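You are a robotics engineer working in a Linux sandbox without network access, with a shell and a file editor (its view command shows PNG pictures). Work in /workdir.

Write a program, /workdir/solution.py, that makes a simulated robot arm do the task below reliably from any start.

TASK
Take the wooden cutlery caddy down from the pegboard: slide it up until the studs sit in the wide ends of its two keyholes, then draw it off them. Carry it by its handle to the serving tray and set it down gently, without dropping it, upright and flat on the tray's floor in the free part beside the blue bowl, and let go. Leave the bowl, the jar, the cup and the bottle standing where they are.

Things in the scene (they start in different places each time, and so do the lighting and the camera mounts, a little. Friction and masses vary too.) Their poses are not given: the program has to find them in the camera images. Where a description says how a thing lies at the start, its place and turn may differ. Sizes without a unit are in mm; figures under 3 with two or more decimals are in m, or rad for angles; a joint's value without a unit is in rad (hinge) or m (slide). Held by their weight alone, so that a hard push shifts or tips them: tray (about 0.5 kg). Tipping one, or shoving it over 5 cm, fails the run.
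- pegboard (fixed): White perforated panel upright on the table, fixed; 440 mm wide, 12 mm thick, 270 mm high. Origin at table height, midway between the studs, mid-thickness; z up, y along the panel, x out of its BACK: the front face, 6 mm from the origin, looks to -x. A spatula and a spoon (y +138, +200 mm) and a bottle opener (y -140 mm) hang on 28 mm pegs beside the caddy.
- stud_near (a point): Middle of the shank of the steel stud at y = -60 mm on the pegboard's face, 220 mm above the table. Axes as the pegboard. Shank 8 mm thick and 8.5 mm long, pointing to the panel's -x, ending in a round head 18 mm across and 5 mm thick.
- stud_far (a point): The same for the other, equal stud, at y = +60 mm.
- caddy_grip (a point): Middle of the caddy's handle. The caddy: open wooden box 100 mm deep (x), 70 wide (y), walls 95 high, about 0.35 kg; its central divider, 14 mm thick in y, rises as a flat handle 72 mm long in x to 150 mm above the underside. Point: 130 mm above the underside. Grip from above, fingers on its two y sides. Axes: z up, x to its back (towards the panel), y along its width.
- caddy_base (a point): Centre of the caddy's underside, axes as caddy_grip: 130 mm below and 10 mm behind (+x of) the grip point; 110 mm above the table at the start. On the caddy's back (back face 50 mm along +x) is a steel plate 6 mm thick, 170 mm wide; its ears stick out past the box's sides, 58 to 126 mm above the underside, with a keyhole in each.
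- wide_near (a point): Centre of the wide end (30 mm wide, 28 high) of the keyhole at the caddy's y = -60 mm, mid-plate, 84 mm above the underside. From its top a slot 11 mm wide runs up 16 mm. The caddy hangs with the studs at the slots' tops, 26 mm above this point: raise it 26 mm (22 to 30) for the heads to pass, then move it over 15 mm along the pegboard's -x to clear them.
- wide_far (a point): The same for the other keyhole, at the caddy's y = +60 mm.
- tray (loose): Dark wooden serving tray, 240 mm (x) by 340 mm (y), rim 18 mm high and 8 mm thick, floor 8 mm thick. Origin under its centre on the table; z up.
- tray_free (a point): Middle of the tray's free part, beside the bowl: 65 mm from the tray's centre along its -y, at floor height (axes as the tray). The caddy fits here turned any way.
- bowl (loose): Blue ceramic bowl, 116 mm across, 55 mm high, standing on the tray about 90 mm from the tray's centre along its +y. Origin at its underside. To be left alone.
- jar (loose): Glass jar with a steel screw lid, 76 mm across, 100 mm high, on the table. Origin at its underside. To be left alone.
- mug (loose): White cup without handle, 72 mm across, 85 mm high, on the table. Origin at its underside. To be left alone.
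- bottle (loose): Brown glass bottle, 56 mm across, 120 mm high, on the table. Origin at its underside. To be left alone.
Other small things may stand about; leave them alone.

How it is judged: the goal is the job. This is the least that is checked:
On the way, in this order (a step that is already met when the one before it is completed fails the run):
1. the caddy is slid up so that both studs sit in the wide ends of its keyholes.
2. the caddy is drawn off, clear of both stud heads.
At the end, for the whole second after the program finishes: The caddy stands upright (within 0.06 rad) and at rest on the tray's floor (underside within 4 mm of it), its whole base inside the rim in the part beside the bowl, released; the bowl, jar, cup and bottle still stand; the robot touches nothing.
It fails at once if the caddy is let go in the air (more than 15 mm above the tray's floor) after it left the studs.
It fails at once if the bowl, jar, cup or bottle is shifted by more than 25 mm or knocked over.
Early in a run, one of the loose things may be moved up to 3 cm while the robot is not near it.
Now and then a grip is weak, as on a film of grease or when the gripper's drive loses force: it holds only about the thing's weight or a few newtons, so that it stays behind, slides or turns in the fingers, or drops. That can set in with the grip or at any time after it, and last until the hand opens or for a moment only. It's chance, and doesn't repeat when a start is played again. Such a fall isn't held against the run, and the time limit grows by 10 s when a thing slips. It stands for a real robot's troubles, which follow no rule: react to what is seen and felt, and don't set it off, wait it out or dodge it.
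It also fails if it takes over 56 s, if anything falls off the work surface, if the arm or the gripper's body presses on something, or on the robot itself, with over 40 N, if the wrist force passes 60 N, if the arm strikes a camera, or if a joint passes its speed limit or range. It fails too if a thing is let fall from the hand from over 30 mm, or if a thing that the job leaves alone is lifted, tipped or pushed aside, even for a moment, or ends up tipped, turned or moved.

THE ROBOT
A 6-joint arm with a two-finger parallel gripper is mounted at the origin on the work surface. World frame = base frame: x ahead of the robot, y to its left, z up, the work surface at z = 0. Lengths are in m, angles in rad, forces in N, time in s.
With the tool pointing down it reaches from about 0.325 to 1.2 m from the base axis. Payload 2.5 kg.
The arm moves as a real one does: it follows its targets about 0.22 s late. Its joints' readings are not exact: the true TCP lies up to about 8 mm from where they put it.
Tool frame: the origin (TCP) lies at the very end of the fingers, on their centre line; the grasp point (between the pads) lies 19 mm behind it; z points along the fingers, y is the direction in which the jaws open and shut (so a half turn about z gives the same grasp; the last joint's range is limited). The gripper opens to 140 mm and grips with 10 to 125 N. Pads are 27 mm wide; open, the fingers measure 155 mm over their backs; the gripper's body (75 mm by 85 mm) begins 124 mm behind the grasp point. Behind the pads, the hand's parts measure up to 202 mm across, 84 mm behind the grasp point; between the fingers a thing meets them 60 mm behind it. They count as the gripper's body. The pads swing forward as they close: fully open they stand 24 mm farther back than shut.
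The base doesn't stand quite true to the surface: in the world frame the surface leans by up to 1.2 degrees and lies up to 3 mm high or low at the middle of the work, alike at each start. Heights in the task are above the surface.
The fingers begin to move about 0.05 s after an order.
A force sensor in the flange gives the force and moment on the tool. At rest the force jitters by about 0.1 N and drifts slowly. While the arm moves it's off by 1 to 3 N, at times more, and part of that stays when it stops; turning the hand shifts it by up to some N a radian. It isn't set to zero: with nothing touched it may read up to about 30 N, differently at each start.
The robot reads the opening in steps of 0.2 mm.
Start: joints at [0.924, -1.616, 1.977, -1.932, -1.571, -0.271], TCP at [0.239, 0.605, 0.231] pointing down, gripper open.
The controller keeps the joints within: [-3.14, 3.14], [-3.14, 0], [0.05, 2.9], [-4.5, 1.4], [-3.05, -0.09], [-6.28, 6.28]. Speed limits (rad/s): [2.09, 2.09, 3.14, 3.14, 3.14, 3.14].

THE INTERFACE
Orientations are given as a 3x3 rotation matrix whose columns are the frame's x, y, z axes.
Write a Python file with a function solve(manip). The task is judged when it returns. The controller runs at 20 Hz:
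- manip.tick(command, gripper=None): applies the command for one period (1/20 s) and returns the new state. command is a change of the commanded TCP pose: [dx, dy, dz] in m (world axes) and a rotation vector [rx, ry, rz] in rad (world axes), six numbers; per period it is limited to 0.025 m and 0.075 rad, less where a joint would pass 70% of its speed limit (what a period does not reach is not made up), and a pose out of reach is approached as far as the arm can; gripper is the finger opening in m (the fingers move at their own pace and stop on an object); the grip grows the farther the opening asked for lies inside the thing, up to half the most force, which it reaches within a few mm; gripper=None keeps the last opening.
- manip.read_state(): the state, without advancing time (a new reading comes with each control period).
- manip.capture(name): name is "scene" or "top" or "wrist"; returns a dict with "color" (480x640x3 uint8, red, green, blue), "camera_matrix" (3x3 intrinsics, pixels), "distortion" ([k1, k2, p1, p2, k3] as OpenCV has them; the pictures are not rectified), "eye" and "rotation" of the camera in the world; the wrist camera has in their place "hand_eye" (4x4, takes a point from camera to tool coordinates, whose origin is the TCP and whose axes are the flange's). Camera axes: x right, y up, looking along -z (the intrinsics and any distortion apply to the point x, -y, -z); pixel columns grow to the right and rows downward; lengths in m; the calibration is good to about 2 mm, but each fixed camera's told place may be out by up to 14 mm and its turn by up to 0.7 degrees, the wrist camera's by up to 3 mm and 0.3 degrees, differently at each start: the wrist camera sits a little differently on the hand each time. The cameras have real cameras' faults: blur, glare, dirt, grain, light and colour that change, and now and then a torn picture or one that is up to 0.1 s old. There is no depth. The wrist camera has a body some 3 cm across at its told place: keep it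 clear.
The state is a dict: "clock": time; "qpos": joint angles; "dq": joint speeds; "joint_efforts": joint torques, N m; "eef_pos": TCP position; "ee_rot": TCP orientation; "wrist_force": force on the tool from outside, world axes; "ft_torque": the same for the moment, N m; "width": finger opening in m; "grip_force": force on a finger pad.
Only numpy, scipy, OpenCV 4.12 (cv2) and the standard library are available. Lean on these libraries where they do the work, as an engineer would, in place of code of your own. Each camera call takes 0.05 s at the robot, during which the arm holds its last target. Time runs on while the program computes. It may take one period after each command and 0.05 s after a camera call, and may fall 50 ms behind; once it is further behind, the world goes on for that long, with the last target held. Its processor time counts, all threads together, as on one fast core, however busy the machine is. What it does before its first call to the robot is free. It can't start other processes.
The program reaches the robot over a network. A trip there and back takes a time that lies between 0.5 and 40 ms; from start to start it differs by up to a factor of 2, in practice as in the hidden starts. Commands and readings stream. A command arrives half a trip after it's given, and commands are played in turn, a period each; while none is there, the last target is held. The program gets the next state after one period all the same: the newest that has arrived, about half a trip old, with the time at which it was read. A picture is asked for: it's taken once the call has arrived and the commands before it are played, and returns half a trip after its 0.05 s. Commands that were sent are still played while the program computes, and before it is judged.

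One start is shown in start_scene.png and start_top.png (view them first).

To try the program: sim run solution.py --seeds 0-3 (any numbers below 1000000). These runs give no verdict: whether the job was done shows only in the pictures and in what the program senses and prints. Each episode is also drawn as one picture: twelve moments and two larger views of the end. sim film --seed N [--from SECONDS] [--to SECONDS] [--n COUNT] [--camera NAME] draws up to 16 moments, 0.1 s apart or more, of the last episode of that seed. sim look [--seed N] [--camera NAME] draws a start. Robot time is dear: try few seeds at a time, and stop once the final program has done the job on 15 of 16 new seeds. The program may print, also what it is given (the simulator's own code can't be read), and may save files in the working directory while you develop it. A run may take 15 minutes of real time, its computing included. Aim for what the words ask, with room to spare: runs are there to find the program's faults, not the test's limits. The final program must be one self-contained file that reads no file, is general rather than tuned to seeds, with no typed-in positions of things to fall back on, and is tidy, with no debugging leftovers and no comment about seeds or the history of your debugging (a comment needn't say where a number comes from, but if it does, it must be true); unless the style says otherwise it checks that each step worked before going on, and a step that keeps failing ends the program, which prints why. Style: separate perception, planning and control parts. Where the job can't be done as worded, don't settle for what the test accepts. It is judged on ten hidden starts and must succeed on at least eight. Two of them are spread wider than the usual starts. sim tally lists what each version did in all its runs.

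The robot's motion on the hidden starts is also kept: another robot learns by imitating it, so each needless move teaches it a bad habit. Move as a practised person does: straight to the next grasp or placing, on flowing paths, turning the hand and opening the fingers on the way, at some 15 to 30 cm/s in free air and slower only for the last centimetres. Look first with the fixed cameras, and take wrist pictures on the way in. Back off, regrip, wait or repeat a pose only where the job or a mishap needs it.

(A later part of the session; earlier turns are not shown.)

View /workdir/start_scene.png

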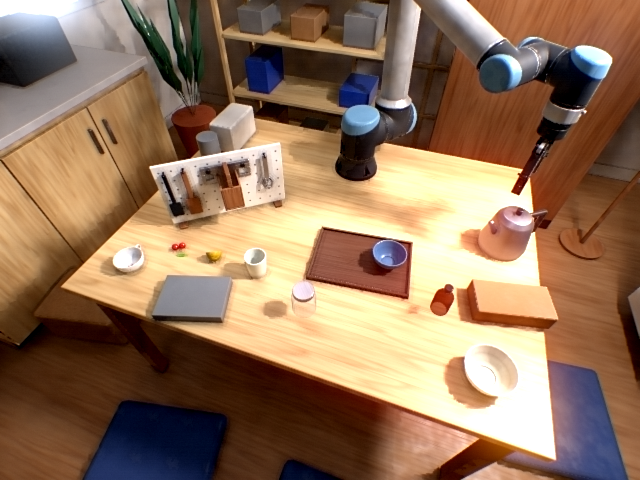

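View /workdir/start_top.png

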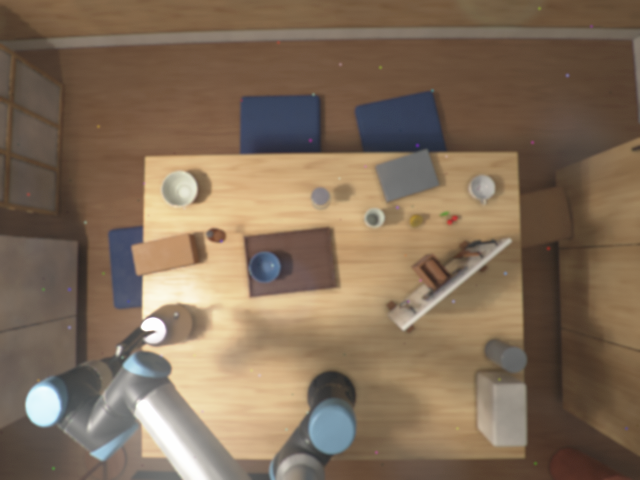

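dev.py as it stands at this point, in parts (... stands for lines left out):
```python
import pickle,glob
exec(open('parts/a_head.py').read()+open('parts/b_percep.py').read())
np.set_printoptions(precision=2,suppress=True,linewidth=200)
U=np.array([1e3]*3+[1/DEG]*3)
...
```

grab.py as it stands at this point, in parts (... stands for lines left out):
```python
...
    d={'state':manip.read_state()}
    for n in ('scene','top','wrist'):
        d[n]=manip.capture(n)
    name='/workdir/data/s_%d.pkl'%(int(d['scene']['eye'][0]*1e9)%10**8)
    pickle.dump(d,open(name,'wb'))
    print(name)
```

```bash
cd /workdir; python3 - <<'E'
s=open('parts/b_percep.py').read()
s=s.replace('''    shape = Shape().box((-50, -35, 0), (50, 35, 95), ANY, 6)
    shape.box((-46, -7, 95), (26, 7, 150), ANY, 8)
    shape.box((50, -85, 58), (56, 85, 126), ANY, 12)
''','''    shape = Shape().box((-50, -35, 0), (50, 35, 95), ANY, (5, 5, 14))
    shape.box((-46, -7.3, 95), (26, 7.3, 150), ANY, (6, 5, 14))
    shape.box((44, -85, 58), (50, 85, 126), ANY, (12, 12, 14))
''')
s=s.replace('''-faces[0] - faces[1], tone, spacing, faces)''','''-faces[0] - faces[1], tone, spacings[along], faces)''').replace("def box(self, low, high, tone, spacing)","def box(self, low, high, tone, spacings)")
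s=s.replace('''HANGING = pose((-0.0627, 0, 0.110), (0, -0.0, 0))  # the caddy's base in the pegboard's frame''',
'''# The caddy's base in the pegboard's frame: it leans forward as far as the stud heads let it.
HANGING = pose((-0.0562, 0, 0.109), (0, -1.1 * DEG, 0))''')
s=s.replace("(-6, -200, 0), (6, 240, 270), WHITE, 10)","(-6, -205.5, 10), (6, 235.5, 270), WHITE, (6, 7, 12))").replace("(120, 170, 18), DARK, 10)","(120, 170, 18), DARK, (8, 8, 18))")
s=s.replace("-pad_setback(width) / MM\n    for side","-pad_setback(width) / MM - 2.5\n    for side")
s=s.replace("links = [(21, y - 2, z - 62), (17, y + 36, z - 66), (22, 2, -165), (17, 72, -150),\n             (17, y + 48, z - 110)]","links = [(16, y - 1, z - 62), (15, y + 34, z - 66), (21, 6, -165), (15, 64, -160),\n             (15, y + 36, z - 110)]")
s=s.replace("pad = [(16, y - 2, z + 2), (16, y + 10, z + 2), (16, y - 2, z - 68), (16, y + 17, z - 50)]","pad = [(15, y - 1, z), (15, y + 9, z), (15, y - 1, z - 68), (15, y + 17, z - 60)]")
s=s.replace('''        return changes[score[np.arange(self.count), index].sum(1).argmax()]''','''        total = score[np.arange(self.count), index].mean(1)
        return changes[(total - 0.3 * np.linalg.norm(changes[:, :3], axis=1)).argmax()]''')
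open('parts/b_percep.py','w').write(s)
E
cat > parts/c_search.py <<'E'
def pegboard_contrasts():
    """(tone, a, b): point a of the pegboard, in mm, has more of the tone than point b."""
    face = -6
    pairs = [((face, y, 256), (6, y, 300)) for y in np.linspace(-175, 205, 7)]
    pairs += [((face, y, 32), (face - 20, y, 0)) for y in (-130, -90, 90, 130)]
    for z in (32, 100, 180, 256):
        pairs += [((face, -186, z), (face, -228, z)), ((face, 224, z), (face, 258, z))]
    for side in (-1, 1):
        for x in (-90, -62, -34):
            pairs += [((face, 105 * side, z), (x, 20 * side, 205)) for z in (100, 256)]
        pairs += [((face, 20 * side, 256), (-106, 20 * side, z)) for z in (130, 180)]
    pairs += [((face, 95, z), (-20, y, z)) for y in (138, 200) for z in (60, 100)]
    return [((0, 0, 1), a, b) for a, b in pairs]


def tray_contrasts():
    pairs = []
    for side in (-1, 1):
        pairs += [((102 * side, y, 8), (140 * side, y, 8)) for y in np.linspace(-145, 145, 6)]
        pairs += [((x, 152 * side, 8), (x, 190 * side, 8)) for x in np.linspace(-95, 95, 5)]
    bowl = [((-1, 0, 1), (x, y, 50), (x, -y, 8)) for x in (-20, 20) for y in (70, 110)]
    return [((-1, 0, 0), a, b) for a, b in pairs] + bowl


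class TableSearch:
    """Tries every place and turn on the table in reach for a thing with given contrasts."""

    STEP, BORDER = 0.0125, 26
    XS, YS = np.arange(0.1, 1.05, STEP), np.arange(-0.85, 0.85, STEP)
    YAWS = np.arange(0, 360, 5) * DEG

    def __init__(self, views):
        self.views = views
        self.logs = [cv2.log(cv2.GaussianBlur(v.image, (0, 0), 1.2) + 12) for v in views]
        xs, ys = (a[0] + self.STEP * np.arange(-self.BORDER, len(a) + self.BORDER)
                  for a in (self.XS, self.YS))
        self.floor = np.stack(np.meshgrid(xs, ys, [0.0], indexing="ij"), axis=-1)[:, :, 0]

    def scores(self, view, log, contrasts):
        layers = {}

        def windows(tone, point):
            if (tone, point[2]) not in layers:
                plan = view.sample(log, view.project(self.floor + point[2] * MM * UP))
                layers[tone, point[2]] = plan @ np.float32(tone) * 4
            cells = complex(*point[:2]) * MM / self.STEP * np.exp(1j * self.YAWS)
            corners = np.rint([cells.real, cells.imag]).astype(int).T + self.BORDER
            layer = layers[tone, point[2]]
            return [layer[i:i + len(self.XS), j:j + len(self.YS)] for i, j in corners]

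        total = np.zeros((len(self.YAWS), len(self.XS), len(self.YS)), np.float32)
        for tone, a, b in contrasts:
            for score, more, less in zip(total, windows(tone, a), windows(tone, b)):
                score += (more - less).clip(-1, 1)
        return total / len(contrasts)

    def find(self, contrasts):
        """Best pose and its score (at most 1); the cameras may disagree by two cells."""
        total = 0
        for view, log in zip(self.views, self.logs):
            scores = self.scores(view, log, contrasts)
            total += np.stack([cv2.dilate(s, np.ones((3, 3))) for s in scores]) + 0.2 * scores
        k, i, j = np.unravel_index(total.argmax(), total.shape)
        found = pose((self.XS[i], self.YS[j], 0), self.YAWS[k] * UP)
        return found, total[k, i, j] / (1.2 * len(self.views))


def doubt(x, y, z, roll, pitch, yaw):
    """Six coordinates given in mm and degrees."""
    return np.array([x * MM, y * MM, z * MM, roll * DEG, pitch * DEG, yaw * DEG])


def median_pose(poses):
    return moved(poses[-1], np.median([difference(poses[-1], T) for T in poses], axis=0))


WIDE_SEARCH = grid(doubt(55, 55, 0, 0, 0, 9), doubt(5, 5, 1, 1, 1, 2))
NEAR_SEARCH = grid(doubt(15, 15, 15, 0, 0, 0), doubt(3, 3, 5, 1, 1, 1))
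SLIP_SEARCH = grid(doubt(9, 0, 30, 0, 21, 0), doubt(3, 1, 5, 1, 1.5, 1))


class Scene:
    """What is known of the things' poses, kept up to date from pictures."""

    def __init__(self):
        self.board = self.tray = None
        self.board_fits, self.tray_fits = [], []
        self.bowl_y = 0.09

    def survey(self, views):
        search = TableSearch(views)
        self.board, board_score = search.find(pegboard_contrasts())
        self.tray, tray_score = search.find(tray_contrasts())
        trace("survey", board_score, tray_score, self.board, self.tray)
        return min(board_score, tray_score) > 0.55

    def see_board(self, view):
        search, reach = (NEAR_SEARCH, 30) if len(self.board_fits) > 1 else (WIDE_SEARCH, 70)
        fit = fit_shape(view, HUNG_PANEL, self.board, doubt(30, 30, 10, 1, 1, 5), search, reach)
        trace("board", fit.pose, fit[1:])
        if fit.support > 0.5 and fit.count > 80:
            self.board_fits.append(fit.pose)
            self.board = median_pose(self.board_fits[-3:])

    def see_tray(self, view):
        fit = fit_shape(view, TRAY, self.tray, doubt(30, 30, 8, 0.5, 0.5, 5), WIDE_SEARCH, 70)
        trace("tray", fit.pose, fit[1:])
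        if fit.support > 0.6 and fit.count > 50:
            self.tray_fits.append(fit.pose)
            self.tray = median_pose(self.tray_fits[-3:])


E
cat > parts/d_plan.py <<'E'
# ======================================================================================
# Planning
# ======================================================================================

GRIP = pose((-0.010, 0, 0.111), (0, np.pi, 0))  # the tool in the frame of the caddy's base
FREE_SPEED = 0.28
ACCELERATION = 0.6


class Path:
    """A smooth, timed tool path from start to goal, pulled towards the points between."""

    def __init__(self, start, between, goal, speed=FREE_SPEED, turn=(0.0, 0.8), end_speed=0.0,
                 braking=ACCELERATION):
        self.start, self.goal, self.turn = start, goal, turn
        points = np.array([start[:3, 3], *between, goal[:3, 3]])
        degree = min(2, len(points) - 1)
        knots = np.r_[[0] * degree, np.linspace(0, 1, len(points) - degree + 1), [1] * degree]
        self.points = BSpline(knots, points, degree)(np.linspace(0, 1, 200))
        steps = np.diff(self.points, axis=0)
        lengths = np.linalg.norm(steps, axis=1) + 1e-9
        self.arc = np.r_[0, np.cumsum(lengths)]
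        bend = np.linalg.norm(np.diff(steps / lengths[:, None], axis=0), axis=1) / lengths[1:]
        limit = np.r_[0, np.minimum(speed ** 2, ACCELERATION / (bend + 1e-9)), end_speed ** 2]
        gain, loss = 2 * ACCELERATION * self.arc, 2 * braking * self.arc
        limit = np.minimum.accumulate(limit - gain) + gain
        limit = np.minimum.accumulate((limit + loss)[::-1])[::-1] - loss
        speeds = np.sqrt(limit.clip(0))
        self.times = np.r_[0, np.cumsum(2 * lengths / (speeds[1:] + speeds[:-1]))]
        self.rotation = rotvec(goal @ inverse(start))
        self.times *= max(1, np.linalg.norm(self.rotation) / (0.55 * np.ptp(turn) * self.times[-1]))
        self.duration = self.times[-1]

    def remaining(self, t):
        return self.arc[-1] - np.interp(t, self.times, self.arc)

    def at(self, t):
        u = np.interp(t / self.duration, self.turn, (0, 1))
        T = pose(turn=self.rotation * u * u * (3 - 2 * u)) @ self.start
        T[:3, 3] = [np.interp(t, self.times, axis) for axis in self.points.T]
        return T


def reach_path(start, grasp):
    """Up, round the robot's base, and down onto the handle."""
    a, b, front = start[:3, 3], grasp[:3, 3], grasp[:3, 0]
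    over = b + 0.16 * UP + 0.02 * front
    middle = 0.5 * (a + over)
    middle[:2] *= max(1, 0.47 / np.linalg.norm(middle[:2]))
    middle[2] = over[2] - 0.03
    return Path(start, [middle, over, b + 0.04 * UP], grasp, turn=(0, 0.6), braking=0.12)


def standing_pose(scene):
    """Where the caddy is to stand: mid-way in the free part, its plate away from the bowl."""
    spot = apply(scene.tray, (0, -0.070, 0.008))
    up = scene.board[:3, 2]
    side = np.cross(up, -scene.tray[:3, 1])
    side /= np.linalg.norm(side)
    T = pose(spot)
    T[:3, :3] = np.column_stack([np.cross(side, up), side, up])
    return T


def carry_path(start, goal, out):
    a, b = start[:3, 3], goal[:3, 3]
    level = a[2] + 0.03
    clear, over = a + 0.09 * out, b.copy()
    clear[2] = over[2] = level
    return Path(start, [a + 0.03 * out, clear, over, over - 0.07 * UP], goal, turn=(0.2, 0.75),
                end_speed=0.015, braking=0.25)


E
cat > parts/e_control.py <<'E'
# ======================================================================================
# Control
# ======================================================================================

PERIOD = 0.05
PICTURE_HOLD = 0.07  # how long the arm's target stands still for a picture


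class Arm:
    """The robot: sends targets, keeps recent readings, takes pictures."""

    def __init__(self, manip):
        self.manip, self.history = manip, []
        self.record(manip.read_state())
        self.target = self.tool
        self.force_zero = self.state["wrist_force"]
        self.hand_eye = None

    def record(self, state):
        self.state, self.clock, self.width = state, state["clock"], state["width"]
        self.tool = pose(state["eef_pos"])
        self.tool[:3, :3] = state["ee_rot"]
        self.history = self.history[-19:] + [(self.clock, self.tool, state["wrist_force"])]

    def step(self, target=None, opening=None):
        target = self.target if target is None else target
        shift, turn = target[:3, 3] - self.target[:3, 3], rotvec(target @ inverse(self.target))
        scale = 1 / max(1, np.linalg.norm(shift) / 0.0249, np.linalg.norm(turn) / 0.0749)
        position = self.target[:3, 3] + scale * shift
        self.target = pose(turn=scale * turn) @ self.target
        self.target[:3, 3] = position
        self.record(self.manip.tick(scale * np.r_[shift, turn], opening))

    def tare(self, count=4):
        self.force_zero = np.mean([force for _, _, force in self.history[-count:]], axis=0)

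    @property
    def force(self):
        return self.state["wrist_force"] - self.force_zero

    @property
    def lag(self):
        return np.linalg.norm(self.target[:3, 3] - self.tool[:3, 3])

    def fixed_views(self):
        views = []
        for name in ("scene", "top"):
            shot = self.manip.capture(name)
            camera = pose(shot["eye"])
            camera[:3, :3] = shot["rotation"]
            views.append(View(shot, camera))
        return views

    def calibrate(self):
        """Correct the wrist camera's told place by where it sees the finger pads."""
        shot = self.manip.capture("wrist")
        fit = fit_shape(View(shot, shot["hand_eye"]), pads_shape(self.width), np.eye(4),
                        doubt(4, 4, 3, 0, 0, 0.1), grid(doubt(6, 6, 0, 0, 0, 0), [MM] * 6), 16)
        trace("pads", fit.pose, fit[1:])
        self.hand_eye = (inverse(fit.pose) if fit.support > 0.6 else np.eye(4)) @ shot["hand_eye"]

    def wrist_view(self):
        """A wrist picture with the fingers masked, and the tool's pose when it was taken."""
        shot = self.manip.capture("wrist")
        self.record(self.manip.read_state())
        (t0, before, _), (t1, after, _) = self.history[-2:]
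        tool = moved(after, difference(after, before) * min(1, 0.05 / max(t1 - t0, 1e-3)))
        view = View(shot, tool @ self.hand_eye)
        for part in finger_hulls(self.width):
            view.hide(apply(tool, part))
        return view, tool


class Motion:
    """Plays a path on the arm; the goal may be changed on the way."""

    def __init__(self, arm, path):
        self.arm, self.path, self.time = arm, path, 0.0
        self.goal, self.blend = path.goal, np.zeros((2, 6))

    @property
    def remaining(self):
        return self.path.remaining(self.time)

    @property
    def done(self):
        return self.time >= self.path.duration

    def step(self, opening=None, span=PERIOD):
        self.time += span
        wanted = np.r_[self.goal[:3, 3] - self.path.goal[:3, 3],
                       rotvec(self.goal @ inverse(self.path.goal))]
        self.blend[0] += 0.4 * (wanted - self.blend[0])
        self.blend[1] += 0.4 * (self.blend[0] - self.blend[1])
        T = self.path.at(self.time)
        target = pose(turn=self.blend[1, 3:]) @ T
        target[:3, 3] = T[:3, 3] + self.blend[1, :3]
        self.arm.step(target, opening)

    def glance(self):
        """A wrist picture on the move; the steps either side make up for its pause."""
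        self.step(span=PERIOD + PICTURE_HOLD / 2)
        picture = self.arm.wrist_view()
        self.step(span=PERIOD + PICTURE_HOLD / 2)
        return picture


def solve(manip):
    arm, scene = Arm(manip), Scene()
    views = arm.fixed_views()
    arm.calibrate()
    scene.survey(views)
    m = Motion(arm, reach_path(arm.target, scene.board @ HANGING @ GRIP))
    marks = [0.45, 0.17, 0.12, 0.08, 0.045, 0.02]
    while not m.done:
        if marks and m.remaining < marks[0]:
            view, tool = m.glance()
            if marks.pop(0) > 0.3:
                scene.see_tray(view)
            else:
                scene.see_board(view)
            m.goal = scene.board @ HANGING @ GRIP
        else:
            m.step(0.09 if marks else 0.035)
    while arm.lag > 0.0015:
        m.step()
    arm.tare()
    trace("close")
    for i in range(7):
        m.step(0.0)
    def held(view, tool, guess):
        fit = fit_shape(view, CADDY, tool @ guess, doubt(10, 2, 10, 0.5, 5, 0.5))
        trace("held", difference(inverse(GRIP), inverse(tool) @ fit.pose), fit[1:])
        return inverse(tool) @ fit.pose
    h = held(*arm.wrist_view(), inverse(GRIP))
    up, out = scene.board[:3, 2], -scene.board[:3, 0]
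    m = Motion(arm, Path(arm.target, [], shifted(arm.target, 0.026 * up + 0.0004 * out), speed=0.06))
    trace("lift")
    while not m.done or arm.lag > 0.003:
        m.step()
    held(*arm.wrist_view(), h)
    trace("carry")
    goal = lambda: shifted(standing_pose(scene) @ inverse(h), 0.010 * UP)
    m = Motion(arm, carry_path(arm.target, goal(), out))
    last = arm.clock
    while not m.done:
        if arm.clock - last > 0.35:
            last = arm.clock
            view, tool = m.glance()
            c = tool @ held(view, tool, h)
            for low, high in CADDY.boxes:
                view.hide(apply(c, list(itertools.product(*zip(low - 0.003, high + 0.003)))))
            scene.see_tray(view)
            if m.remaining > 0.08:
                m.goal = goal()
        else:
            m.step()
    trace("touch", standing_pose(scene) @ inverse(h))
    arm.tare()
    for i in range(60):
        arm.step(shifted(arm.target, -0.012 * PERIOD * UP))
        if arm.force[2] > 3:
            break
    trace("contact", arm.tool)
    T = arm.target.copy()
    T[2, 3] = arm.tool[2, 3]
    for i in range(8):
        arm.step(T)
    held(*arm.wrist_view(), h)
    for i in range(4):
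        arm.step(None, 0.05)
    m = Motion(arm, Path(arm.target, [], shifted(arm.target, 0.08 * UP)))
    while not m.done or arm.lag > 0.005:
        m.step()
    view, tool = arm.wrist_view()
    fit = fit_shape(view, CADDY, T @ h, doubt(10, 10, 10, 2, 2, 2))
    trace("final", difference(standing_pose(scene), fit.pose), fit[1:])
E
cat > harness.py <<'E'

# ---- development harness (not part of the solution) ----
import pickle as _pk, traceback as _tb
_LOG=[];_M=[None]
def trace(tag,*a):
    def f(x):
        if isinstance(x,np.ndarray) and x.shape==(4,4):
            e=Rotation.from_matrix(x[:3,:3]).as_euler('xyz')/DEG
            return '[%.1f %.1f %.1f | %.2f %.2f %.2f]'%(*(x[:3,3]*1e3),*e)
        if isinstance(x,np.ndarray) and x.shape==(6,): return '(%.1f %.1f %.1f | %.2f %.2f %.2f)'%(*(x[:3]*1e3),*(x[3:]/DEG))
        if isinstance(x,(float,np.floating)): return '%.3f'%x
        if isinstance(x,tuple): return ' '.join(map(f,x))
        return str(x)
    _LOG.append(('trace',_M[0].t,tag,a,'%.2f %s %s'%(_M[0].t,tag,' '.join(map(f,a)))))
class _Spy:
    def __init__(s,m): s.m=m;s.t=0;_M[0]=s
    def read_state(s):
        r=s.m.read_state();s.t=r['clock'];_LOG.append(('read',r));return r
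    def tick(s,c,gripper=None):
        r=s.m.tick(c,gripper);s.t=r['clock'];_LOG.append(('tick',r,np.array(c),gripper));return r
    def capture(s,n):
        r=s.m.capture(n);_LOG.append(('shot',n,r,s.t));return r
_solve=solve
def solve(manip):
    _LOG.clear()
    try: _solve(_Spy(manip))
    except Exception: _tb.print_exc();print(_tb.format_exc())
    k=[e for e in _LOG if e[0]=='shot'][0][2]['eye'][0]
    name='/workdir/data/s_%d.pkl'%(int(k*1e9)%10**8)
    _pk.dump(_LOG,open(name,'wb'));print(name)
E
cat > go.sh <<'E'
#!/bin/bash
# usage: go.sh tag seeds [extra file]
cd /workdir; cat parts/*.py harness.py $3 > try.py; sim run try.py --seeds $2 | python3 ren.py $1
E
chmod +x go.sh
cat > show.py <<'E'
import pickle,sys,numpy as np
np.set_printoptions(precision=1,suppress=True,linewidth=200,floatmode='fixed')
L=pickle.load(open(f'data/{sys.argv[1]}.pkl','rb'))
t0,t1=(float(sys.argv[2]),float(sys.argv[3])) if len(sys.argv)>2 else (0,-1)
f0=None;prev=None
for e in L:
    if e[0]=='trace': print(e[4])
    if e[0] in('tick','read'):
        s=e[1]
        if t0<=s['clock']<=t1:
            if f0 is None: f0=s['wrist_force'];m0=s['ft_torque']
            R=s['ee_rot'];v=np.linalg.norm(s['eef_pos']-prev['eef_pos'])/max(s['clock']-prev['clock'],1e-3) if prev else 0
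            print('    %.3f'%s['clock'],s['eef_pos']*1e3,'v%.0f'%(v*1e3),'F',(s['wrist_force']-f0)@R,'M(cNm)',(s['ft_torque']-m0)@R*100,'w %.1f g %.1f'%(s['width']*1e3,s['grip_force']),e[3] if e[0]=='tick' else 'read')
        prev=s
E
./go.sh a 1; python3 show.py a_1 4.5 20
```

```text
seed 1: ran (16.17 s, 0.27 s of it while the program computed)
  peaks (forces smoothed over 0.04 s; joint_speed as a share of its limit): {'wrist_N': 6.3, 'joint_speed': 0.34}
  printed:
    /workdir/data/s_73251365.pkl
seed 1 drawn, picture: /workdir/pics/film_18_1.png
1 run
0.00 pads [-1.4 -2.0 -0.3 | 0.00 -0.00 -0.04] 0.970 34
0.00 survey 0.938 1.000 [362.5 -387.5 0.0 | 0.00 0.00 -120.00] [512.5 50.0 0.0 | 0.00 0.00 0.00]
3.19 tray [513.8 39.5 -2.4 | -0.35 0.12 0.70] 0.832 127
4.31 board [372.1 -404.1 7.8 | 0.40 -1.48 -121.96] 0.737 159
    4.508 [ 407.3 -290.2  349.0] v177 F [0.0 0.0 0.0] M(cNm) [0.0 0.0 0.0] w 90.0 g 0.0 None
    4.583 [ 408.4 -302.4  343.9] v177 F [-1.0  1.1 -1.0] M(cNm) [-7.1 -1.3 -0.2] w 90.0 g 0.0 read
    4.633 [ 409.2 -309.3  339.7] v162 F [-0.0  2.0  0.7] M(cNm) [-11.0  -4.0  -0.3] w 90.0 g 0.0 None
4.63 board [371.4 -403.5 9.1 | 0.19 -1.60 -122.04] 0.762 204
    4.683 [ 409.7 -314.8  335.9] v135 F [-0.7  1.1  0.1] M(cNm) [-4.8  0.9  0.3] w 90.0 g 0.0 0.09
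    4.733 [ 410.3 -319.5  331.3] v131 F [-0.3  1.0 -1.1] M(cNm) [-5.4  2.5  0.4] w 90.0 g 0.0 0.09
    4.783 [ 410.8 -323.3  325.9] v133 F [-0.7  0.9  0.2] M(cNm) [-3.9  5.1  0.2] w 90.0 g 0.0 None
    4.850 [ 411.3 -327.3  317.6] v139 F [-0.2  1.2 -0.7] M(cNm) [-5.1  6.2  1.1] w 90.0 g 0.0 read
    4.900 [ 411.5 -329.7  311.0] v139 F [-0.3  0.3  0.8] M(cNm) [-5.0  6.7  0.3] w 90.0 g 0.0 None
4.90 board [371.5 -403.6 8.8 | 0.30 -1.46 -121.99] 0.725 235
    4.950 [ 411.5 -331.5  305.2] v122 F [-1.0  0.5  0.3] M(cNm) [-1.4 10.5  0.6] w 90.0 g 0.0 0.09
    5.000 [ 411.6 -333.0  299.4] v121 F [-1.1  0.2 -0.6] M(cNm) [-2.2  9.5  1.1] w 90.0 g 0.0 0.09
    5.050 [ 411.6 -334.3  293.4] v122 F [-0.7 -0.3  0.2] M(cNm) [-2.0 10.3  0.2] w 90.0 g 0.0 0.09
    5.100 [ 411.5 -335.4  287.5] v120 F [0.5 0.3 0.3] M(cNm) [-1.6 11.3  0.7] w 90.0 g 0.0 None
    5.175 [ 411.3 -336.7  278.8] v117 F [-0.8  0.5  0.1] M(cNm) [-1.8 10.4  0.8] w 90.0 g 0.0 read
    5.225 [ 411.0 -337.4  273.4] v110 F [0.4 0.2 0.8] M(cNm) [-1.3 11.3 -0.3] w 90.0 g 0.0 None
5.22 board [371.1 -403.3 8.8 | 0.21 -1.39 -122.02] 0.685 218
    5.275 [ 410.9 -337.9  268.9] v90 F [-0.2  0.9  0.3] M(cNm) [-0.0 11.1  1.1] w 90.0 g 0.0 0.09
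    5.325 [ 410.7 -338.4  264.5] v89 F [-0.7 -0.1 -0.4] M(cNm) [-0.7 11.4  0.3] w 90.0 g 0.0 0.09
    5.375 [ 410.6 -338.8  260.1] v87 F [-0.5  0.3  0.9] M(cNm) [-1.2 11.4  0.4] w 90.0 g 0.0 None
    5.442 [ 410.4 -339.2  254.5] v85 F [-0.3  0.6  0.0] M(cNm) [-1.4 11.3  0.9] w 90.0 g 0.0 read
    5.492 [ 410.3 -339.5  250.5] v80 F [-0.0  0.6  0.8] M(cNm) [-0.2 10.8  0.4] w 90.0 g 0.0 None
5.49 board [371.3 -403.3 9.6 | 0.25 -1.42 -122.01] 0.638 199
    5.542 [ 410.1 -339.7  247.1] v67 F [ 0.2  1.0 -0.2] M(cNm) [-0.5 11.9  0.5] w 90.0 g 0.0 0.035
    5.592 [ 410.1 -339.8  244.0] v62 F [0.1 0.1 0.5] M(cNm) [-1.5 11.9 -0.3] w 84.1 g 0.0 0.035
    5.642 [ 410.0 -339.9  241.1] v59 F [0.0 0.6 0.7] M(cNm) [-0.8 11.8  0.2] w 71.7 g 0.0 0.035
    5.692 [ 410.0 -340.1  238.4] v53 F [-0.4  0.3  0.6] M(cNm) [-0.7 12.3  0.7] w 59.4 g 0.0 0.035
    5.742 [ 409.9 -340.1  236.0] v48 F [-0.1  0.0  0.2] M(cNm) [-0.9 12.2 -0.0] w 46.8 g 0.0 0.035
    5.792 [ 409.8 -340.2  234.0] v41 F [-0.3  0.4  0.5] M(cNm) [-0.6 11.9  1.0] w 36.1 g 0.0 0.035
    5.842 [ 409.7 -340.2  232.2] v35 F [-0.2  0.6  0.2] M(cNm) [-0.8 11.0  0.1] w 35.1 g 0.0 0.035
    5.892 [ 409.7 -340.3  230.8] v28 F [-0.2 -0.0  0.6] M(cNm) [-0.8 11.5 -0.2] w 35.1 g 0.0 0.035
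    5.942 [ 409.7 -340.3  229.7] v22 F [-0.2 -0.1  0.2] M(cNm) [-0.5 11.3  0.1] w 35.1 g 0.0 None
    5.992 [ 409.6 -340.3  228.8] v17 F [-0.9 -0.4  0.2] M(cNm) [-0.7 11.2 -0.2] w 35.1 g 0.0 None
    6.042 [ 409.6 -340.3  228.2] v12 F [-0.4  0.5  0.0] M(cNm) [-0.8 12.0  0.4] w 35.1 g 0.0 None
6.04 close 
    6.092 [ 409.6 -340.3  227.8] v9 F [-0.0  0.3  0.2] M(cNm) [-1.1 10.7  0.5] w 35.1 g 0.0 0.0
    6.142 [ 409.6 -340.3  227.4] v6 F [-0.3  0.1  0.2] M(cNm) [-1.3 12.0  0.4] w 29.0 g 0.0 0.0
    6.192 [ 409.6 -340.4  227.3] v4 F [-0.2  0.2  0.3] M(cNm) [ 0.3 11.7  0.4] w 16.9 g 0.0 0.0
    6.242 [ 409.7 -340.4  227.4] v4 F [ 1.5 -0.2 -4.0] M(cNm) [16.3 69.7  5.5] w 12.3 g 61.3 0.0
    6.292 [ 409.8 -340.5  227.3] v1 F [ 1.7 -1.0 -4.9] M(cNm) [34.3 71.3  7.1] w 12.3 g 61.4 0.0
    6.342 [ 409.8 -340.5  227.3] v0 F [ 1.8 -1.6 -5.5] M(cNm) [46.5 76.9  7.3] w 12.3 g 61.5 0.0
    6.392 [ 409.8 -340.5  227.3] v1 F [ 1.8 -1.6 -6.0] M(cNm) [52.6 80.5  6.8] w 12.3 g 61.5 0.0
    6.467 [ 409.8 -340.5  227.3] v0 F [ 1.9 -1.6 -5.6] M(cNm) [45.9 77.6  6.5] w 12.3 g 61.5 read
6.47 held (-0.2 -0.5 0.4 | -0.28 0.06 -0.02) 0.687 88
6.47 lift 
    6.517 [ 409.8 -340.5  227.3] v1 F [ 0.5 -0.2 -2.8] M(cNm) [ 0.1 45.8  6.4] w 12.9 g 37.7 None
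    6.567 [ 409.7 -340.5  227.2] v1 F [ 0.8  0.2 -2.4] M(cNm) [-8.4 39.1  6.0] w 13.1 g 31.4 None
    6.617 [ 409.7 -340.4  227.3] v3 F [-0.7  1.2  1.5] M(cNm) [-44.2  -2.9   4.7] w 13.1 g 30.5 None
    6.667 [ 409.6 -340.2  227.7] v8 F [-0.6  0.6  2.3] M(cNm) [-26.5   5.2   3.4] w 13.1 g 30.1 None
    6.717 [ 409.5 -340.1  228.7] v21 F [-0.9  0.8  2.8] M(cNm) [-26.7  10.8   2.6] w 13.1 g 29.3 None
    6.767 [ 409.6 -340.1  230.4] v33 F [-0.5  1.1  2.4] M(cNm) [-26.1  11.7   3.4] w 13.1 g 27.9 None
    6.817 [ 409.6 -340.0  232.5] v42 F [0.2 0.6 3.4] M(cNm) [-18.5  11.1   2.8] w 13.1 g 26.3 None
    6.867 [ 409.6 -339.9  234.9] v48 F [0.5 0.7 2.7] M(cNm) [-12.1  11.5   3.9] w 13.1 g 24.7 None
    6.917 [ 409.7 -339.9  237.5] v52 F [-0.2 -0.2  2.7] M(cNm) [-9.8 10.4  6.0] w 13.1 g 23.0 None
    6.967 [ 409.8 -339.8  240.3] v55 F [-0.1  0.2  1.7] M(cNm) [-7.2 10.7  4.5] w 13.1 g 21.4 None
    7.017 [ 409.8 -339.7  243.0] v55 F [-0.4  0.7  2.5] M(cNm) [-5.6  9.9  4.5] w 12.7 g 28.5 None
    7.067 [ 409.9 -339.6  245.6] v51 F [-0.6  0.6  2.4] M(cNm) [ 0.5 10.2  4.4] w 12.5 g 29.5 None
    7.117 [ 409.9 -339.6  247.7] v43 F [-0.1 -0.8  1.9] M(cNm) [3.9 9.9 4.8] w 12.5 g 29.5 None
    7.167 [ 410.0 -339.5  249.3] v32 F [-0.2 -0.2  2.6] M(cNm) [1.0 8.8 4.1] w 12.5 g 29.5 None
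    7.217 [ 410.0 -339.5  250.4] v22 F [-0.1  0.3  2.3] M(cNm) [-6.3  9.7  4.0] w 12.5 g 29.5 None
    7.283 [ 410.0 -339.4  251.4] v15 F [-0.5  0.8  2.5] M(cNm) [-15.7   9.8   4.1] w 12.3 g 29.5 read
7.28 held (-2.0 -0.9 -0.2 | -0.16 1.62 0.23) 0.444 87
7.28 carry 
    7.333 [ 410.0 -339.4  251.9] v10 F [-0.4  0.5  2.4] M(cNm) [-18.9  10.1   3.7] w 12.3 g 29.5 None
    7.383 [ 410.0 -339.3  252.1] v6 F [-0.9  0.8  2.2] M(cNm) [-22.2   0.1   3.7] w 12.3 g 29.5 None
    7.433 [ 410.2 -339.2  252.4] v6 F [-1.7  1.0  1.8] M(cNm) [-29.1 -35.1   4.1] w 12.3 g 29.5 None
    7.483 [ 410.5 -338.7  252.6] v12 F [-2.7  0.2  0.9] M(cNm) [ -9.6 -62.3   3.3] w 12.3 g 29.5 None
    7.533 [ 411.2 -337.6  252.7] v27 F [-3.3 -0.1  0.9] M(cNm) [  6.2 -71.2   2.6] w 12.3 g 29.5 None
    7.583 [ 412.5 -335.6  252.9] v47 F [-3.5 -0.3  0.4] M(cNm) [ 14.3 -72.7   3.6] w 12.3 g 29.5 None
    7.633 [ 414.3 -332.6  253.1] v70 F [-3.4 -0.4  0.7] M(cNm) [ 26.0 -72.9   4.0] w 12.3 g 29.5 None
    7.683 [ 416.8 -328.6  253.7] v95 F [-4.1  0.0  0.5] M(cNm) [ 26.9 -70.4   2.9] w 12.3 g 29.5 None
    7.758 [ 422.1 -320.3  255.5] v133 F [-3.4  0.0  0.6] M(cNm) [ 34.7 -53.9   3.1] w 12.2 g 29.6 read
    7.808 [ 426.0 -314.1  257.3] v152 F [-1.2 -1.3  1.0] M(cNm) [ 40.5 -35.9   2.9] w 12.0 g 29.5 None
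7.81 held (2.9 -1.1 -2.4 | -0.17 0.30 -0.05) 0.426 84
7.81 tray [497.7 37.0 -2.5 | -0.36 0.12 1.41] 0.797 22
    7.858 [ 429.5 -308.5  259.1] v138 F [-2.8 -0.6  2.9] M(cNm) [ 24.2 -53.9   1.3] w 11.8 g 29.5 None
    7.908 [ 433.2 -302.5  261.4] v148 F [-2.9  0.2  2.3] M(cNm) [  1.4 -51.7  -0.1] w 11.2 g 29.5 None
    7.958 [ 437.1 -296.0  264.1] v161 F [-1.3  1.2  0.2] M(cNm) [ -9.7 -15.6   1.1] w 7.6 g 0.0 None
    8.008 [ 441.1 -288.8  267.0] v175 F [-0.8 -0.2 -0.2] M(cNm) [-5.6  3.2  0.5] w 0.2 g 0.0 None
    8.058 [ 445.2 -280.6  269.7] v190 F [-0.1 -0.9  0.2] M(cNm) [-5.3  1.9 -0.0] w 0.0 g 0.0 None
    8.125 [ 450.9 -267.3  272.9] v223 F [-0.7  1.7  0.4] M(cNm) [-8.6 -0.0  0.4] w 0.0 g 0.0 read
    8.175 [ 455.2 -255.9  275.1] v248 F [ 0.8  0.4 -0.4] M(cNm) [-0.1 31.2  2.2] w 0.0 g 0.0 None
8.18 held (0.2 -1.0 0.4 | -0.28 -1.64 0.07) 0.095 97
8.18 tray [499.4 36.1 -2.4 | -0.40 0.09 0.87] 0.829 44
    8.225 [ 458.9 -245.3  276.8] v227 F [-1.2  0.3  0.4] M(cNm) [-6.5 -3.9 -0.2] w 0.0 g 0.0 None
    8.275 [ 462.7 -233.6  278.2] v248 F [-1.2  0.3 -0.1] M(cNm) [-6.2  2.9  1.4] w 0.0 g 0.0 None
    8.325 [ 466.6 -220.9  279.4] v266 F [-0.2 -0.2  0.2] M(cNm) [-4.6  8.7  0.6] w 0.0 g 0.0 None
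    8.375 [ 470.4 -207.8  280.4] v274 F [-0.3  0.8 -1.3] M(cNm) [-4.0  9.5  0.2] w 0.0 g 0.0 None
    8.425 [ 474.1 -194.5  281.1] v276 F [-0.2  1.0 -0.1] M(cNm) [-3.3 10.3 -0.2] w 0.0 g 0.0 None
    8.500 [ 479.7 -173.5  281.9] v291 F [0.8 1.1 0.8] M(cNm) [-3.6 18.2 -0.4] w 0.0 g 0.0 read
    8.550 [ 483.2 -159.7  282.2] v284 F [2.7 0.0 0.0] M(cNm) [ 0.8 39.3 -0.9] w 0.0 g 0.0 None
8.55 held (-2.9 -0.4 2.8 | -0.28 1.42 -0.03) 0.052 92
8.55 tray [513.2 38.2 -8.5 | -0.46 0.13 1.37] 0.859 68
    8.600 [ 486.0 -147.8  282.3] v244 F [ 0.9 -0.2  0.9] M(cNm) [-4.5  4.6 -1.0] w 0.0 g 0.0 None
    8.650 [ 488.9 -135.8  282.3] v247 F [0.4 0.8 0.2] M(cNm) [-5.6  9.9 -0.9] w 0.0 g 0.0 None
    8.700 [ 491.8 -123.8  282.0] v249 F [0.7 1.4 0.8] M(cNm) [-4.5 12.8 -1.8] w 0.0 g 0.0 None
    8.750 [ 494.6 -111.9  281.3] v243 F [1.2 1.7 0.0] M(cNm) [-4.9 15.9 -2.4] w 0.0 g 0.0 None
    8.800 [ 497.2 -100.6  280.3] v234 F [0.7 1.9 0.3] M(cNm) [-4.8 14.7 -2.5] w 0.0 g 0.0 None
    8.867 [500.7 -85.9 278.4] v228 F [0.5 1.2 0.2] M(cNm) [-7.1 13.1 -2.9] w 0.0 g 0.0 read
    8.917 [503.1 -75.4 276.6] v217 F [2.8 0.3 1.0] M(cNm) [-6.7 29.8 -2.9] w 0.0 g 0.0 None
8.92 held (0.3 -1.0 -2.7 | -0.21 0.11 0.05) 0.113 93
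8.92 tray [513.3 33.8 -10.1 | -0.58 0.12 1.05] 0.875 65
    8.967 [505.1 -66.5 274.9] v185 F [0.7 1.8 0.2] M(cNm) [-6.7  9.2 -2.9] w 0.0 g 0.0 None
    9.017 [507.1 -58.2 272.8] v177 F [0.8 1.8 0.7] M(cNm) [-6.9 11.9 -3.1] w 0.0 g 0.0 None
    9.067 [508.9 -50.2 270.2] v171 F [1.8 2.3 0.1] M(cNm) [-8.6 14.8 -4.1] w 0.0 g 0.0 None
    9.117 [510.5 -43.1 267.0] v160 F [ 2.0  2.1 -0.5] M(cNm) [-9.2 17.0 -3.7] w 0.0 g 0.0 None
    9.167 [511.9 -36.9 263.4] v146 F [2.4 2.3 0.1] M(cNm) [-9.2 18.0 -4.4] w 0.0 g 0.0 None
    9.242 [513.5 -29.8 256.6] v133 F [ 2.9  3.3 -0.6] M(cNm) [-12.2  18.0  -5.1] w 0.0 g 0.0 read
    9.292 [514.2 -26.4 251.5] v123 F [3.8 3.2 0.5] M(cNm) [-11.7  17.5  -5.8] w 0.0 g 0.0 None
9.29 held (1.1 -0.2 2.0 | -0.34 0.06 0.01) 0.118 92
9.29 tray [513.4 36.5 -10.8 | -0.71 0.13 1.07] 0.874 84
    9.342 [514.6 -24.0 246.8] v107 F [ 2.0  2.5 -0.8] M(cNm) [-8.6 14.6 -5.9] w 0.0 g 0.0 None
    9.392 [515.1 -22.5 241.1] v119 F [ 2.5  2.6 -0.3] M(cNm) [-11.3  11.4  -5.9] w 0.0 g 0.0 None
    9.442 [515.5 -21.5 233.9] v144 F [ 2.6  2.8 -1.5] M(cNm) [-11.2   9.9  -5.7] w 0.0 g 0.0 None
    9.492 [515.8 -21.0 225.6] v168 F [3.1 2.9 0.4] M(cNm) [-11.0   9.0  -6.4] w 0.0 g 0.0 None
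    9.542 [515.9 -20.6 216.5] v181 F [ 3.0  3.2 -0.3] M(cNm) [-10.5   7.2  -6.9] w 0.0 g 0.0 None
    9.608 [516.1 -20.6 203.7] v193 F [ 2.6  2.8 -0.6] M(cNm) [-13.0   6.1  -6.4] w 0.0 g 0.0 read
    9.658 [516.0 -20.6 194.0] v194 F [1.7 3.4 1.4] M(cNm) [-11.8   6.3  -6.1] w 0.0 g 0.0 None
9.66 held (-0.3 -0.9 -3.5 | -0.21 1.53 -0.09) 0.083 91
9.66 tray [513.7 35.9 -9.6 | -0.88 0.11 0.77] 0.904 81
    9.708 [515.8 -20.6 185.5] v169 F [ 2.8  3.3 -0.4] M(cNm) [-8.1  6.8 -6.6] w 0.0 g 0.0 None
    9.758 [516.0 -20.7 177.5] v161 F [ 2.1  3.5 -0.3] M(cNm) [-11.9   4.5  -8.0] w 0.0 g 0.0 None
    9.808 [515.9 -20.7 169.5] v159 F [ 1.8  3.9 -0.6] M(cNm) [-10.3   6.4  -7.1] w 0.0 g 0.0 None
    9.858 [515.9 -20.8 162.0] v150 F [2.1 3.6 0.4] M(cNm) [-10.8   5.7  -6.8] w 0.0 g 0.0 None
    9.908 [515.8 -20.8 155.1] v139 F [2.3 3.1 0.6] M(cNm) [-10.1   5.4  -7.7] w 0.0 g 0.0 None
    9.975 [515.8 -20.9 146.7] v126 F [2.6 3.0 0.7] M(cNm) [-11.7   4.6  -6.7] w 0.0 g 0.0 read
    10.025 [515.7 -20.9 141.0] v113 F [2.3 3.5 0.8] M(cNm) [-10.7   6.0  -6.5] w 0.0 g 0.0 None
10.03 held (-0.4 -1.0 2.0 | -0.14 -0.36 -0.05) 0.137 94
10.03 tray [513.7 43.5 -7.9 | -1.05 0.12 0.74] 0.924 68
    10.075 [515.6 -20.9 136.4] v91 F [2.3 3.9 0.3] M(cNm) [-9.9  6.5 -6.3] w 0.0 g 0.0 None
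    10.125 [515.6 -20.9 132.4] v80 F [ 2.3  3.6 -0.2] M(cNm) [-11.2   5.5  -7.3] w 0.0 g 0.0 None
    10.175 [515.5 -20.9 129.0] v69 F [2.7 3.7 0.1] M(cNm) [-10.7   5.6  -5.9] w 0.0 g 0.0 None
10.18 touch [515.5 -20.9 109.8 | -179.72 1.38 90.79]
    10.225 [515.5 -20.9 126.2] v56 F [2.2 3.4 0.5] M(cNm) [-9.6  4.4 -7.4] w 0.0 g 0.0 None
    10.275 [515.4 -20.9 123.9] v45 F [1.8 3.4 0.4] M(cNm) [-10.5   5.5  -7.0] w 0.0 g 0.0 None
    10.325 [515.4 -20.9 122.1] v36 F [ 2.0  3.5 -0.1] M(cNm) [-10.8   6.5  -7.0] w 0.0 g 0.0 None
    10.375 [515.4 -20.9 120.7] v27 F [2.4 3.6 0.1] M(cNm) [-11.1   5.8  -5.9] w 0.0 g 0.0 None
    10.425 [515.4 -20.9 119.7] v22 F [ 2.5  3.4 -0.2] M(cNm) [-9.7  6.4 -5.5] w 0.0 g 0.0 None
    10.475 [515.4 -20.9 118.7] v19 F [2.5 3.7 0.1] M(cNm) [-11.2   5.1  -6.3] w 0.0 g 0.0 None
    10.525 [515.5 -21.0 117.9] v16 F [2.5 3.2 0.0] M(cNm) [-10.7   5.7  -7.0] w 0.0 g 0.0 None
    10.575 [515.4 -20.9 117.2] v15 F [2.5 3.3 0.3] M(cNm) [-10.4   5.3  -5.8] w 0.0 g 0.0 None
    10.625 [515.5 -20.9 116.5] v14 F [2.3 3.8 0.6] M(cNm) [-11.3   4.8  -5.6] w 0.0 g 0.0 None
    10.675 [515.4 -21.0 115.8] v13 F [2.3 3.2 0.2] M(cNm) [-10.4   5.1  -6.3] w 0.0 g 0.0 None
    10.725 [515.4 -20.9 115.2] v13 F [2.2 3.4 0.4] M(cNm) [-11.1   5.0  -5.9] w 0.0 g 0.0 None
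    10.775 [515.4 -20.9 114.5] v13 F [2.4 3.3 0.1] M(cNm) [-10.1   5.7  -6.7] w 0.0 g 0.0 None
    10.825 [515.5 -20.9 113.9] v11 F [2.7 3.3 0.0] M(cNm) [-11.3   4.7  -5.5] w 0.0 g 0.0 None
    10.875 [515.5 -21.0 113.3] v12 F [2.6 3.6 0.0] M(cNm) [-11.1   5.2  -5.8] w 0.0 g 0.0 None
    10.925 [515.5 -20.9 112.7] v12 F [2.3 3.6 0.2] M(cNm) [-10.0   5.2  -6.5] w 0.0 g 0.0 None
    10.975 [515.4 -20.9 112.1] v13 F [ 2.4  3.7 -0.3] M(cNm) [-10.9   6.3  -6.8] w 0.0 g 0.0 None
    11.025 [515.5 -21.0 111.5] v12 F [2.6 3.5 0.1] M(cNm) [-11.2   6.0  -6.4] w 0.0 g 0.0 None
    11.075 [515.5 -21.0 110.9] v12 F [ 2.5  3.4 -0.0] M(cNm) [-11.0   5.8  -6.6] w 0.0 g 0.0 None
    11.125 [515.5 -20.9 110.3] v12 F [2.6 3.6 0.4] M(cNm) [-10.1   4.7  -5.9] w 0.0 g 0.0 None
    11.175 [515.4 -21.0 109.7] v12 F [2.3 3.4 0.0] M(cNm) [-11.3   5.5  -6.3] w 0.0 g 0.0 None
    11.225 [515.4 -20.9 109.1] v12 F [2.1 3.2 0.2] M(cNm) [-10.7   4.9  -7.1] w 0.0 g 0.0 None
    11.275 [515.5 -20.9 108.5] v12 F [2.4 3.2 0.2] M(cNm) [-10.8   4.9  -6.7] w 0.0 g 0.0 None
    11.325 [515.5 -20.9 107.9] v12 F [2.4 3.5 0.2] M(cNm) [-10.8   4.9  -5.8] w 0.0 g 0.0 None
    11.375 [515.4 -20.9 107.3] v12 F [ 2.5  3.9 -0.0] M(cNm) [-11.4   5.9  -5.8] w 0.0 g 0.0 None
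    11.425 [515.5 -21.0 106.7] v12 F [2.4 3.7 0.3] M(cNm) [-10.6   5.4  -6.3] w 0.0 g 0.0 None
    11.475 [515.5 -20.9 106.1] v12 F [1.9 3.6 0.2] M(cNm) [-11.0   5.4  -6.0] w 0.0 g 0.0 None
    11.525 [515.5 -20.9 105.5] v12 F [2.1 3.5 0.3] M(cNm) [-11.2   5.6  -5.9] w 0.0 g 0.0 None
    11.575 [515.5 -20.9 104.9] v12 F [2.2 3.5 0.2] M(cNm) [-10.3   5.1  -6.0] w 0.0 g 0.0 None
    11.625 [515.5 -20.9 104.3] v12 F [2.2 3.3 0.4] M(cNm) [-10.3   4.8  -6.8] w 0.0 g 0.0 None
    11.675 [515.5 -20.9 103.7] v12 F [1.9 3.4 0.3] M(cNm) [-10.6   5.7  -6.4] w 0.0 g 0.0 None
    11.725 [515.4 -20.9 103.1] v12 F [2.0 3.2 0.1] M(cNm) [-10.6   5.5  -6.4] w 0.0 g 0.0 None
    11.775 [515.4 -20.9 102.5] v12 F [2.5 3.4 0.5] M(cNm) [-10.1   4.4  -7.2] w 0.0 g 0.0 None
    11.825 [515.5 -20.9 101.9] v12 F [2.2 3.2 0.2] M(cNm) [-10.4   4.7  -6.6] w 0.0 g 0.0 None
    11.875 [515.5 -20.9 101.3] v12 F [2.1 3.2 0.1] M(cNm) [-10.2   4.9  -6.7] w 0.0 g 0.0 None
    11.925 [515.4 -20.9 100.7] v13 F [ 2.1  3.5 -0.0] M(cNm) [-11.7   5.1  -7.0] w 0.0 g 0.0 None
    11.975 [515.4 -20.9 100.1] v12 F [1.8 3.4 0.0] M(cNm) [-11.4   6.0  -6.7] w 0.0 g 0.0 None
    12.025 [515.5 -20.9  99.5] v11 F [1.9 3.7 0.2] M(cNm) [-10.6   5.2  -6.1] w 0.0 g 0.0 None
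    12.075 [515.4 -20.9  98.9] v13 F [2.2 3.6 0.3] M(cNm) [-11.5   4.9  -5.9] w 0.0 g 0.0 None
    12.125 [515.5 -20.9  98.3] v11 F [2.1 3.7 0.3] M(cNm) [-10.4   5.9  -6.9] w 0.0 g 0.0 None
    12.175 [515.4 -20.9  97.7] v13 F [2.3 3.2 0.2] M(cNm) [-10.8   5.7  -6.8] w 0.0 g 0.0 None
    12.225 [515.5 -21.0  97.1] v12 F [ 2.5  3.2 -0.4] M(cNm) [-10.6   4.8  -6.5] w 0.0 g 0.0 None
    12.275 [515.5 -20.9  96.5] v12 F [2.4 3.3 0.1] M(cNm) [-10.9   5.7  -6.8] w 0.0 g 0.0 None
    12.325 [515.5 -21.0  95.9] v12 F [2.2 3.6 0.0] M(cNm) [-11.1   5.3  -6.5] w 0.0 g 0.0 None
    12.375 [515.5 -20.9  95.3] v12 F [2.1 3.2 0.2] M(cNm) [-10.0   5.9  -7.7] w 0.0 g 0.0 None
    12.425 [515.5 -20.9  94.7] v12 F [ 2.2  3.2 -0.4] M(cNm) [-11.8   5.8  -7.1] w 0.0 g 0.0 None
    12.475 [515.5 -20.9  94.1] v12 F [ 2.4  3.1 -0.3] M(cNm) [-11.1   5.2  -6.7] w 0.0 g 0.0 None
    12.525 [515.5 -20.9  93.5] v12 F [ 2.4  3.1 -0.5] M(cNm) [-11.3   6.3  -7.8] w 0.0 g 0.0 None
    12.575 [515.5 -20.9  92.9] v13 F [ 2.6  3.3 -0.6] M(cNm) [-11.2   6.3  -7.5] w 0.0 g 0.0 None
    12.625 [515.4 -21.0  92.3] v12 F [ 2.7  3.3 -0.3] M(cNm) [-10.5   6.0  -5.8] w 0.0 g 0.0 None
    12.675 [515.4 -20.9  91.7] v12 F [ 2.9  3.4 -0.7] M(cNm) [-10.8   6.4  -7.6] w 0.0 g 0.0 None
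    12.725 [515.5 -20.9  91.1] v12 F [ 2.3  3.0 -0.3] M(cNm) [-11.1   5.6  -6.8] w 0.0 g 0.0 None
    12.775 [515.4 -20.9  90.5] v12 F [ 2.5  3.0 -0.2] M(cNm) [-10.8   5.6  -6.7] w 0.0 g 0.0 None
    12.825 [515.5 -21.0  89.9] v12 F [ 2.7  3.1 -0.1] M(cNm) [-11.2   5.8  -7.1] w 0.0 g 0.0 None
    12.875 [515.4 -20.9  89.3] v12 F [2.6 3.4 0.1] M(cNm) [-10.3   5.3  -6.9] w 0.0 g 0.0 None
    12.925 [515.5 -21.0  88.7] v12 F [ 2.3  3.6 -0.1] M(cNm) [-11.4   5.3  -6.5] w 0.0 g 0.0 None
    12.975 [515.4 -20.9  88.1] v12 F [ 2.3  3.7 -0.0] M(cNm) [-10.5   5.3  -6.6] w 0.0 g 0.0 None
    13.025 [515.5 -20.9  87.5] v12 F [ 2.3  3.1 -0.3] M(cNm) [-10.0   5.9  -6.1] w 0.0 g 0.0 None
    13.075 [515.5 -21.0  86.9] v12 F [ 2.7  3.2 -0.2] M(cNm) [-10.7   5.8  -6.8] w 0.0 g 0.0 None
    13.125 [515.4 -21.0  86.3] v12 F [ 2.6  3.6 -0.2] M(cNm) [-11.2   6.6  -6.4] w 0.0 g 0.0 None
    13.175 [515.5 -20.9  85.7] v12 F [2.4 3.2 0.0] M(cNm) [-10.3   5.7  -5.9] w 0.0 g 0.0 None
13.18 contact [515.5 -20.9 85.7 | -179.72 1.38 91.09]
    13.225 [515.5 -21.0  85.1] v12 F [2.3 3.4 0.0] M(cNm) [-10.2   5.8  -7.1] w 0.0 g 0.0 None
    13.275 [515.4 -20.9  84.6] v10 F [2.6 3.4 0.4] M(cNm) [-10.8   6.0  -6.4] w 0.0 g 0.0 None
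    13.325 [515.4 -20.9  84.5] v2 F [2.7 3.6 0.3] M(cNm) [-10.7   6.0  -6.1] w 0.0 g 0.0 None
    13.375 [515.4 -20.9  84.8] v5 F [ 2.7  3.5 -0.1] M(cNm) [-11.7   5.5  -6.9] w 0.0 g 0.0 None
    13.425 [515.4 -20.9  85.0] v5 F [2.4 3.6 0.2] M(cNm) [-10.1   6.1  -7.6] w 0.0 g 0.0 None
    13.475 [515.5 -20.9  85.2] v5 F [ 2.5  3.3 -0.2] M(cNm) [-10.4   5.4  -7.1] w 0.0 g 0.0 None
    13.525 [515.5 -20.9  85.4] v3 F [2.6 3.6 0.1] M(cNm) [-11.1   5.4  -5.9] w 0.0 g 0.0 None
    13.575 [515.5 -20.9  85.5] v2 F [ 2.5  3.4 -0.1] M(cNm) [-10.6   5.3  -6.0] w 0.0 g 0.0 None
    13.650 [515.5 -20.9  85.6] v1 F [2.6 3.7 0.0] M(cNm) [-9.8  6.3 -6.2] w 0.0 g 0.0 read
13.65 held (-2.7 0.2 -1.1 | -0.19 -0.38 -0.01) 0.129 94
    13.700 [515.5 -20.9  85.6] v1 F [2.6 3.4 0.2] M(cNm) [-10.7   5.2  -6.1] w 0.0 g 0.0 0.05
    13.750 [515.5 -21.0  85.7] v1 F [2.5 3.5 0.0] M(cNm) [-10.9   5.7  -7.3] w 5.9 g 0.0 0.05
    13.800 [515.5 -20.9  85.7] v0 F [2.7 3.6 0.1] M(cNm) [-10.8   4.0  -6.0] w 18.2 g 0.0 0.05
    13.850 [515.4 -20.9  85.7] v0 F [2.7 3.5 0.2] M(cNm) [-10.7   5.6  -6.5] w 30.8 g 0.0 0.05
    13.900 [515.5 -20.9  85.7] v1 F [2.8 3.5 0.1] M(cNm) [-10.2   5.4  -6.3] w 43.1 g 0.0 None
    13.950 [515.5 -21.0  85.8] v1 F [2.6 3.4 0.2] M(cNm) [-10.8   5.5  -7.2] w 49.8 g 0.0 None
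    14.000 [515.4 -20.9  85.9] v4 F [2.6 3.7 0.4] M(cNm) [-10.9   5.9  -6.2] w 50.0 g 0.0 None
    14.050 [515.4 -20.9  86.6] v13 F [2.4 3.6 0.4] M(cNm) [-10.8   5.8  -6.4] w 50.0 g 0.0 None
    14.100 [515.3 -20.9  87.9] v27 F [2.7 3.1 0.9] M(cNm) [-9.5  4.7 -7.2] w 50.0 g 0.0 None
    14.150 [515.3 -20.9  90.2] v47 F [2.4 3.9 1.1] M(cNm) [-9.9  4.6 -6.9] w 50.0 g 0.0 None
    14.200 [515.3 -20.9  93.7] v69 F [2.5 3.8 0.7] M(cNm) [-11.0   5.6  -6.4] w 50.0 g 0.0 None
    14.250 [515.3 -20.9  98.4] v94 F [1.8 3.1 0.3] M(cNm) [-11.1   6.0  -6.8] w 50.0 g 0.0 None
    14.300 [515.4 -20.9 104.4] v120 F [2.2 3.4 1.6] M(cNm) [-10.3   3.7  -6.1] w 50.0 g 0.0 None
    14.350 [515.5 -21.0 111.6] v145 F [2.3 3.3 0.7] M(cNm) [-10.6   6.0  -6.4] w 50.0 g 0.0 None
    14.400 [515.7 -21.0 119.6] v159 F [2.8 3.3 0.1] M(cNm) [-11.6   4.5  -7.5] w 50.0 g 0.0 None
    14.450 [515.9 -21.1 127.7] v162 F [3.4 2.4 0.7] M(cNm) [-10.5   4.1  -6.4] w 50.0 g 0.0 None
    14.500 [516.0 -21.2 135.5] v156 F [3.5 2.9 1.3] M(cNm) [-10.8   4.4  -6.5] w 50.0 g 0.0 None
    14.550 [516.0 -21.2 142.6] v143 F [2.8 3.0 0.2] M(cNm) [-11.0   4.3  -6.2] w 50.0 g 0.0 None
    14.600 [516.0 -21.1 148.7] v122 F [2.8 3.9 0.3] M(cNm) [-10.7   5.0  -6.0] w 50.0 g 0.0 None
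    14.650 [516.0 -21.1 153.7] v100 F [ 2.0  3.4 -0.4] M(cNm) [-10.6   4.4  -6.8] w 50.0 g 0.0 None
    14.700 [515.9 -21.1 157.5] v76 F [ 2.3  3.9 -0.1] M(cNm) [-10.1   3.8  -6.8] w 50.0 g 0.0 None
    14.750 [515.8 -21.1 160.2] v54 F [2.1 3.6 0.4] M(cNm) [-10.6   3.8  -6.3] w 50.0 g 0.0 None
    14.800 [515.8 -21.0 162.1] v37 F [2.4 3.4 0.3] M(cNm) [-10.1   4.4  -6.1] w 50.0 g 0.0 None
    14.867 [515.7 -21.0 163.6] v23 F [2.5 3.1 0.4] M(cNm) [-9.5  4.5 -6.5] w 50.0 g 0.0 read
14.87 final (-1.5 2.6 -21.1 | 1.86 0.02 -1.23) 0.167 131
```

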